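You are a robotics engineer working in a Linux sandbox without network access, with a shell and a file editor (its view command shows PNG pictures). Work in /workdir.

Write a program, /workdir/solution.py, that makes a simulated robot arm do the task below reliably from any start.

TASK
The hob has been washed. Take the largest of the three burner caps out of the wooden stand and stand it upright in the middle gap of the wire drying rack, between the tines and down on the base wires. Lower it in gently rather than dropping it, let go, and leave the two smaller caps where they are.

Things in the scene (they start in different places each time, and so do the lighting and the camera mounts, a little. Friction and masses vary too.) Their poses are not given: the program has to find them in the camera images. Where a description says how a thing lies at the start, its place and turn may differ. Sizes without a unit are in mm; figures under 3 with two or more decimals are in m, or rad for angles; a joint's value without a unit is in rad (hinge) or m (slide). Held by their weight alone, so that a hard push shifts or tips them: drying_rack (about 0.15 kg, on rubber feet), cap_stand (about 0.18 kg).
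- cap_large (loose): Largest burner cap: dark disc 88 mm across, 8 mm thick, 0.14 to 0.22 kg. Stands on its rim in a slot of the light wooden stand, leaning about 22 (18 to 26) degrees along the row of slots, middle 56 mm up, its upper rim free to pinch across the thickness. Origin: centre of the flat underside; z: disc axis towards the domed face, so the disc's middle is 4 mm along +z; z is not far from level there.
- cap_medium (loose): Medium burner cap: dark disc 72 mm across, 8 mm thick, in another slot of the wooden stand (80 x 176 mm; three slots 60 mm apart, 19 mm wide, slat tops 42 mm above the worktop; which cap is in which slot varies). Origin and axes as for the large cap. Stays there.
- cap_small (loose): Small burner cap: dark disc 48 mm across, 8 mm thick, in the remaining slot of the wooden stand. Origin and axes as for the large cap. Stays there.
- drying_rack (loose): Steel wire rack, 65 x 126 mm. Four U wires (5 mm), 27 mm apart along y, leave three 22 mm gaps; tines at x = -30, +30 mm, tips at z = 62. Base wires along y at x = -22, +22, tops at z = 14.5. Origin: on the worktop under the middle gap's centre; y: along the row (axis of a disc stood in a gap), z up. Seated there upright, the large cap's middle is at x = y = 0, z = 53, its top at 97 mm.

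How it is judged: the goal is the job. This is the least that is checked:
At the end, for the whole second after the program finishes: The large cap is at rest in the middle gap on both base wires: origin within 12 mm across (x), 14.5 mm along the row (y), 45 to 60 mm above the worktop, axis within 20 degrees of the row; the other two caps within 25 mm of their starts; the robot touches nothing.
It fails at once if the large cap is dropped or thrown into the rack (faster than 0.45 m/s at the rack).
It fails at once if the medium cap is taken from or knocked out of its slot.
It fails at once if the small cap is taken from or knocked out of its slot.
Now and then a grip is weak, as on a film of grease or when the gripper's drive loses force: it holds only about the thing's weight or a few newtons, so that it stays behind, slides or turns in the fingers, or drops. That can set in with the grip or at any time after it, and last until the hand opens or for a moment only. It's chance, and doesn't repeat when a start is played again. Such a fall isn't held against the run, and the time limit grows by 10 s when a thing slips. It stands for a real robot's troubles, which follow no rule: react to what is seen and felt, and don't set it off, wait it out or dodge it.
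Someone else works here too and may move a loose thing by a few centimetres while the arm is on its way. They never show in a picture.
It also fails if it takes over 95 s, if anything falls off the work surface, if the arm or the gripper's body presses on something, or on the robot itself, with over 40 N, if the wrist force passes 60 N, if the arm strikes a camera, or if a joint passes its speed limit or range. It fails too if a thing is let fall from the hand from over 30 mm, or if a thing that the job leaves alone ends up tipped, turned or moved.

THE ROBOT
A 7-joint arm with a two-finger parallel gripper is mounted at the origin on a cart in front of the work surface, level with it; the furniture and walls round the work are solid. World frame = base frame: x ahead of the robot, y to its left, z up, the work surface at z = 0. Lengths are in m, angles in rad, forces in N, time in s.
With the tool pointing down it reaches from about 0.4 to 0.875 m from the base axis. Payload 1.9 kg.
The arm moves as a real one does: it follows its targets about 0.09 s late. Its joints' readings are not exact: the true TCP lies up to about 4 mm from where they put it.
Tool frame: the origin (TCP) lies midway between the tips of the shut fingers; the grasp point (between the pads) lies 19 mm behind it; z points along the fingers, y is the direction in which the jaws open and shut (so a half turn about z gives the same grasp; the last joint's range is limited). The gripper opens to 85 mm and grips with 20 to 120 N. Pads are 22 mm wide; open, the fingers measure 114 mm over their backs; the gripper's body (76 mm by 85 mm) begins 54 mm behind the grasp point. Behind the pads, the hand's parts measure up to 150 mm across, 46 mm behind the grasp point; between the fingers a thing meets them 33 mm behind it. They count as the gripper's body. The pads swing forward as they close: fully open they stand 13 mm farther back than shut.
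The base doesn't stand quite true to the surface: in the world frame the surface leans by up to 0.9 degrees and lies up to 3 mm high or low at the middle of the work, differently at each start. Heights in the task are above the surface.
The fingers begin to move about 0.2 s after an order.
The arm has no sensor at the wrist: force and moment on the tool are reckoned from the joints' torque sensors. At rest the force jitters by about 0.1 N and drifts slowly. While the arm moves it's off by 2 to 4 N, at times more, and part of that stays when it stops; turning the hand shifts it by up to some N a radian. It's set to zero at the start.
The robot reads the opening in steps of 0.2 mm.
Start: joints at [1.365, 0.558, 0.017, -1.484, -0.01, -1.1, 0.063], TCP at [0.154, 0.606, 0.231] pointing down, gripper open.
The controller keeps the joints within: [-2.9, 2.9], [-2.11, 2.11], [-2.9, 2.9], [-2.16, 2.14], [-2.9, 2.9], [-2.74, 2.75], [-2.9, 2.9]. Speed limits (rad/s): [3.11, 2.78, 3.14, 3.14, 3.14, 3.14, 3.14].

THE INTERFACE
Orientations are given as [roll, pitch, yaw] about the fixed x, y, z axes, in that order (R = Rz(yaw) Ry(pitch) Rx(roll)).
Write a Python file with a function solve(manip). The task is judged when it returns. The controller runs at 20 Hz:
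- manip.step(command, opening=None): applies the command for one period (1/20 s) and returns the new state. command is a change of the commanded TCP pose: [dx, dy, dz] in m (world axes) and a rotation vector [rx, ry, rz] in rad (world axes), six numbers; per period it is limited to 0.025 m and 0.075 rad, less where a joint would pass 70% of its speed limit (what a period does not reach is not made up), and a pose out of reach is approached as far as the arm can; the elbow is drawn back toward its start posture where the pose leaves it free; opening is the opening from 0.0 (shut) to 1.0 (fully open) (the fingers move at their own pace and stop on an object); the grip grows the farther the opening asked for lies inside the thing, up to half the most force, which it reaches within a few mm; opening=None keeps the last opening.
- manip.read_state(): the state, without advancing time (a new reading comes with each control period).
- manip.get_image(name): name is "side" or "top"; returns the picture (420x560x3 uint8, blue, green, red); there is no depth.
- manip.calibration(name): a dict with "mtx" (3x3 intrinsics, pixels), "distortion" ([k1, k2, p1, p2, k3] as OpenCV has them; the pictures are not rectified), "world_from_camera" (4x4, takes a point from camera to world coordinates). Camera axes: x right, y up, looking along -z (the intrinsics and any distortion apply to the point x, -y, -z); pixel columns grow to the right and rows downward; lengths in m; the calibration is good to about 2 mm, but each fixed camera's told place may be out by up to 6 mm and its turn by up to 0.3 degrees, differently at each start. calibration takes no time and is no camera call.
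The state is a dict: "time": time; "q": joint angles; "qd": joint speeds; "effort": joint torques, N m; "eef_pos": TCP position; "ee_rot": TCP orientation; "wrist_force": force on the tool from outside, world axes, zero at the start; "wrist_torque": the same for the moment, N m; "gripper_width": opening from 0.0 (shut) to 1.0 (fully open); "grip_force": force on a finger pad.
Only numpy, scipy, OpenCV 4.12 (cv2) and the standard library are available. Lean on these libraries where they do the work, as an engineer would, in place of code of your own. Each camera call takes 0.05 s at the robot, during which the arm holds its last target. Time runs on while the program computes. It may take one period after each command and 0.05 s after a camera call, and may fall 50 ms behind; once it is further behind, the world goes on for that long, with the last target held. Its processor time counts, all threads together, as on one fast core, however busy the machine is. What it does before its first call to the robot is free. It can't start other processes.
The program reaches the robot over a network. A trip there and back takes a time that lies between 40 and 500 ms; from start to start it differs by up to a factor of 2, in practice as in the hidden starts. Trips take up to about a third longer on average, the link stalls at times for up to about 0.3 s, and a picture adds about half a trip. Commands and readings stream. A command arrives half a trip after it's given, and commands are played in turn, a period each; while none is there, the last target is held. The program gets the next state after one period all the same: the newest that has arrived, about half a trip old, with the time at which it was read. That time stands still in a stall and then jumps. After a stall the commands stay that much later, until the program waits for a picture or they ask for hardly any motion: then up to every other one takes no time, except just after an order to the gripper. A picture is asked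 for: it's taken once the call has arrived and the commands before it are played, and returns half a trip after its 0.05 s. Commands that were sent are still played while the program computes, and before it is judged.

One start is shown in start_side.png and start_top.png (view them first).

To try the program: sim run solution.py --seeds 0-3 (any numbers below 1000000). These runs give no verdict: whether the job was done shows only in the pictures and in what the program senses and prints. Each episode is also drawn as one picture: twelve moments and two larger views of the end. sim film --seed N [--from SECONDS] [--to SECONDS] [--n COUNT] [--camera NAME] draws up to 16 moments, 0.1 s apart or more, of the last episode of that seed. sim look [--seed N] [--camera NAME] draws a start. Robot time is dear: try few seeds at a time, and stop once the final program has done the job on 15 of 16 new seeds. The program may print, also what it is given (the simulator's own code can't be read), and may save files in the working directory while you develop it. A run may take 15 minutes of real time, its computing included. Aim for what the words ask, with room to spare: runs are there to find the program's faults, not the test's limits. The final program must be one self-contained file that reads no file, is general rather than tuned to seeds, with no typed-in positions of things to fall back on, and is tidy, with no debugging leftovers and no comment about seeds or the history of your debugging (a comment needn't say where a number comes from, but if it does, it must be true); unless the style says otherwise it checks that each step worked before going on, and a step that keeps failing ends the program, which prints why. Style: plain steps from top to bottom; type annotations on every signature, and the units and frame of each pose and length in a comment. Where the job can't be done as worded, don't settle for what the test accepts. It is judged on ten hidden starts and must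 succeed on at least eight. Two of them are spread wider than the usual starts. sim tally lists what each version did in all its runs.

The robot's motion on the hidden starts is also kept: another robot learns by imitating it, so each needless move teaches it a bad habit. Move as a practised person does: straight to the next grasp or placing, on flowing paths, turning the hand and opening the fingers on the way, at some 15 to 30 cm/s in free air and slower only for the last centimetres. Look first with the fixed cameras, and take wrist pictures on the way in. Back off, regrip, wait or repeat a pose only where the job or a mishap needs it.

View /workdir/start_side.png

View /workdir/start_top.png

```bash
cd /workdir; ls -la; sim --help; sim run --help; sim look --help; sim film --help; python3 -V; nproc
```

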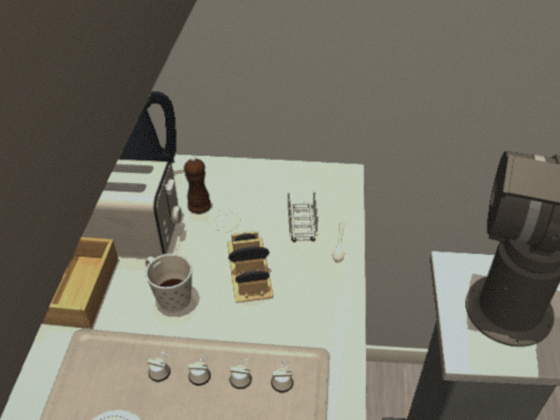

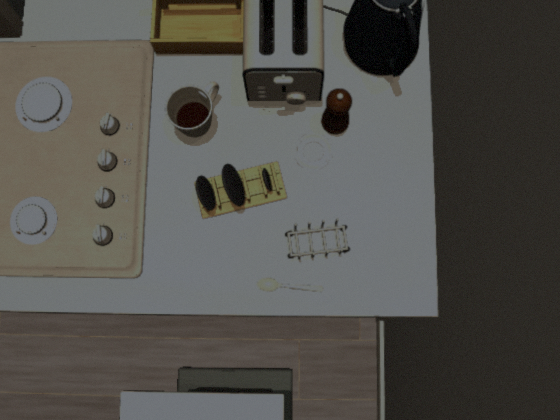

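```text
total 688
drwxr-xr-x  3 agent agent   4096 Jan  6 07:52 .
drwxr-xr-x 23 root  root    4096 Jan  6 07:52 ..
drwxr-xr-x  2 agent agent   4096 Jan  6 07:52 pics
-rw-r--r--  1 agent agent 355366 Jan  1  1970 start_side.png
-rw-r--r--  1 agent agent 335713 Jan  1  1970 start_top.png
usage: sim [-h] {run,look,film,tally} ...

positional arguments:
  {run,look,film,tally}

options:
  -h, --help            show this help message and exit
usage: sim run [-h] [--seeds SEEDS] [--film] program

positional arguments:
  program

options:
  -h, --help     show this help message and exit
  --seeds SEEDS
  --film
usage: sim look [-h] [--seed SEED] [--camera CAMERA]

options:
  -h, --help       show this help message and exit
  --seed SEED
  --camera CAMERA
usage: sim film [-h] [--seed SEED] [--from START] [--to STOP] [--n N]
                [--camera CAMERA]

options:
  -h, --help       show this help message and exit
  --seed SEED
  --from START
  --to STOP
  --n N
  --camera CAMERA
Python 3.13.15
4
```

```bash
cd /workdir; sim look --seed 1; sim look --seed 2 --camera top; ls pics; 
mkdir -p data; cat > grab.py <<'E'
import numpy as np, cv2, pickle, time
def solve(manip):
    s=manip.read_state()
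    d={'state':s}
    for n in ('side','top'):
        d[n]=[manip.get_image(n) for _ in range(3)]
        d[n+'_cal']=manip.calibration(n)
    print(s, d['side_cal'], d['top_cal'], manip.read_state()['time'])
    pickle.dump(d,open('data/g_%d.pkl'%time.time_ns(),'wb'))
E
time sim run grab.py --seeds 0-1; ls data pics
```

```text
picture: /workdir/pics/look_1.png
picture: /workdir/pics/look_2.png
look_1.png
look_2.png
seed 0: ran (4.27 s)
  peaks (forces smoothed over 0.04 s; joint_speed as a share of its limit): {'wrist_N': 0.03, 'joint_speed': 0.0}
  printed:
    {'time': 0.0, 'q': array([ 1.36519752,  0.55889139,  0.01740282, -1.48482358, -0.01020719,
           -1.09960665,  0.0626052 ]), 'qd': array([-7.36721674e-04, -4.83140362e-04, -9.56606198e-04, -4.10289624e-05,
            3.62209885e-04,  1.16181697e-03, -1.83654546e-04]), 'effort': array([-4.70924498e-02, -5.10476354e+01, -2.55092560e+00,  1.97053949e+01,
           -7.25175031e-01, -7.69277978e-03,  1.46698001e-02]), 'eef_pos': array([0.15374714, 0.60545202, 0.23039655]), 'ee_rot': array([-3.14155526e+00,  1.64467414e-03,  1.32201178e+00]), 'wrist_force': array([0., 0., 0.]), 'wrist_torque': array([-0.00388701, -0.00251426, -0.00584667]), 'grip_force': 0.0, 'gripper_width': 0.9994379391100702} {'mtx': array([[597.78728952,   0.        , 285.41721944],
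           [  0.        , 597.78728952, 208.29526953],
           [  0.        ,   0.        ,   1.        ]]), 'distortion': array([-0.13459874,  0.        ,  0.        ,  0.        ,  0.        ]), 'world_from_camera': array([[-0.99512972,  0.05868968, -0.07919825,  0.38228638],
           [-0.09808008, -0.6698498 ,  0.73599018,  0.79811093],
           [-0.0098559 ,  0.74017347,  0.67234373,  0.9615679 ],
           [ 0.        ,  0.        ,  0.        ,  1.        ]])} {'mtx': array([[681.5948614 ,   0.        , 288.22481864],
           [  0.        , 681.5948614 , 213.20557355],
           [  0.        ,   0.        ,   1.        ]]), 'distortion': array([-0.11964253,  0.        ,  0.        ,  0.        ,  0.        ]), 'world_from_camera': array([[ 0.00256967,  0.98061507, -0.19592724,  0.25011937],
           [-0.99997945,  0.00136903, -0.00626317, -0.15890948],
           [-0.00587352,  0.1959393 ,  0.98059844,  1.35841705],
           [ 0.        ,  0.        ,  0.        ,  1.        ]])} 2.8167
seed 1: ran (4.79 s)
  peaks (forces smoothed over 0.04 s; joint_speed as a share of its limit): {'wrist_N': 0.03, 'joint_speed': 0.0}
  printed:
    {'time': 0.0, 'q': array([ 1.36522026,  0.55888092,  0.01740313, -1.48483104, -0.01020293,
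           -1.09960022,  0.06259847]), 'qd': array([-0.0008511 , -0.00011496,  0.0008339 ,  0.00086376,  0.00049533,
            0.00072625,  0.00053797]), 'effort': array([-6.90232600e-01, -5.04852725e+01, -2.67873733e+00,  1.98720527e+01,
           -7.36009947e-01,  2.39439776e-02,  1.43702038e-02]), 'eef_pos': array([0.15373179, 0.60545479, 0.23040022]), 'ee_rot': array([-3.14155088e+00,  1.63549175e-03,  1.32203965e+00]), 'wrist_force': array([0., 0., 0.]), 'wrist_torque': array([ 0.00576956, -0.01320048,  0.0039055 ]), 'grip_force': 0.0, 'gripper_width': 0.9994379391100702} {'mtx': array([[597.78728952,   0.        , 285.41721944],
           [  0.        , 597.78728952, 208.29526953],
           [  0.        ,   0.        ,   1.        ]]), 'distortion': array([-0.13459874,  0.        ,  0.        ,  0.        ,  0.        ]), 'world_from_camera': array([[-0.99674131,  0.05946261, -0.05450652,  0.41172483],
           [-0.08035961, -0.67328481,  0.73500333,  0.81189809],
           [ 0.0070068 ,  0.7369883 ,  0.67586918,  0.97418118],
           [ 0.        ,  0.        ,  0.        ,  1.        ]])} {'mtx': array([[681.5948614 ,   0.        , 288.22481864],
           [  0.        , 681.5948614 , 213.20557355],
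           [  0.        ,   0.        ,   1.        ]]), 'distortion': array([-0.11964253,  0.        ,  0.        ,  0.        ,  0.        ]), 'world_from_camera': array([[-0.01898593,  0.98696015, -0.15984118,  0.26634115],
           [-0.99980947, -0.01801644,  0.00751244, -0.15714848],
           [ 0.00453471,  0.15995335,  0.98711416,  1.35392388],
           [ 0.        ,  0.        ,  0.        ,  1.        ]])} 3.325
2 run
data:
g_1799222230148031154.pkl
g_1799222231519693166.pkl

pics:
look_1.png
look_2.png

real	1m48.841s
user	0m0.050s
sys	0m0.069s
```

View /workdir/pics/look_1.png

View /workdir/pics/look_2.png

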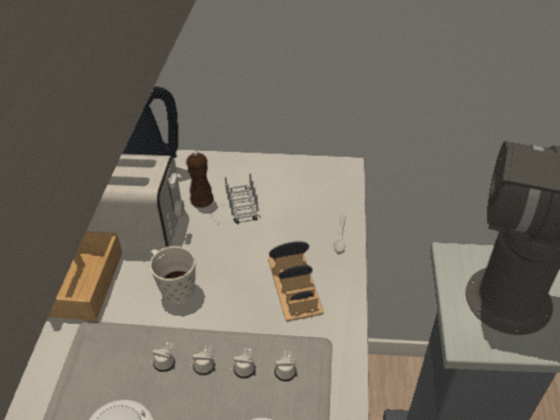

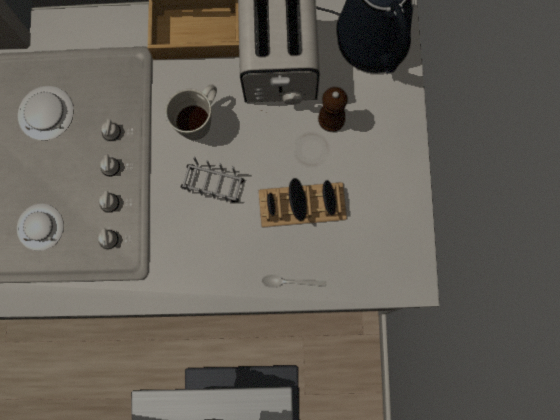

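```bash
cd /workdir; cat > zoom.py <<'E'
import pickle,glob,cv2,numpy as np
fs=sorted(glob.glob('data/g_*.pkl'))
rows=[]
for f in fs[:2]:
    d=pickle.load(open(f,'rb'))
    a=d['side'][0][165:330,200:350]; b=d['top'][0][135:300,170:370]
    print(np.std(d['top'][0].astype(float)-d['top'][1],axis=(0,1))/1.414, np.std(d['side'][0].astype(float)-d['side'][1],axis=(0,1))/1.414)
    rows.append(cv2.resize(np.hstack([a,b]),None,fx=5,fy=5,interpolation=cv2.INTER_CUBIC))
cv2.imwrite('z.png',np.vstack(rows))
E
python3 zoom.py
```

View /workdir/z.png

```text
[1.73813827 1.7107699  1.65341897] [2.12757361 2.11807692 2.08049253]
[1.86299935 1.78333433 1.69459505] [2.15527194 2.10452566 2.0361676 ]
```

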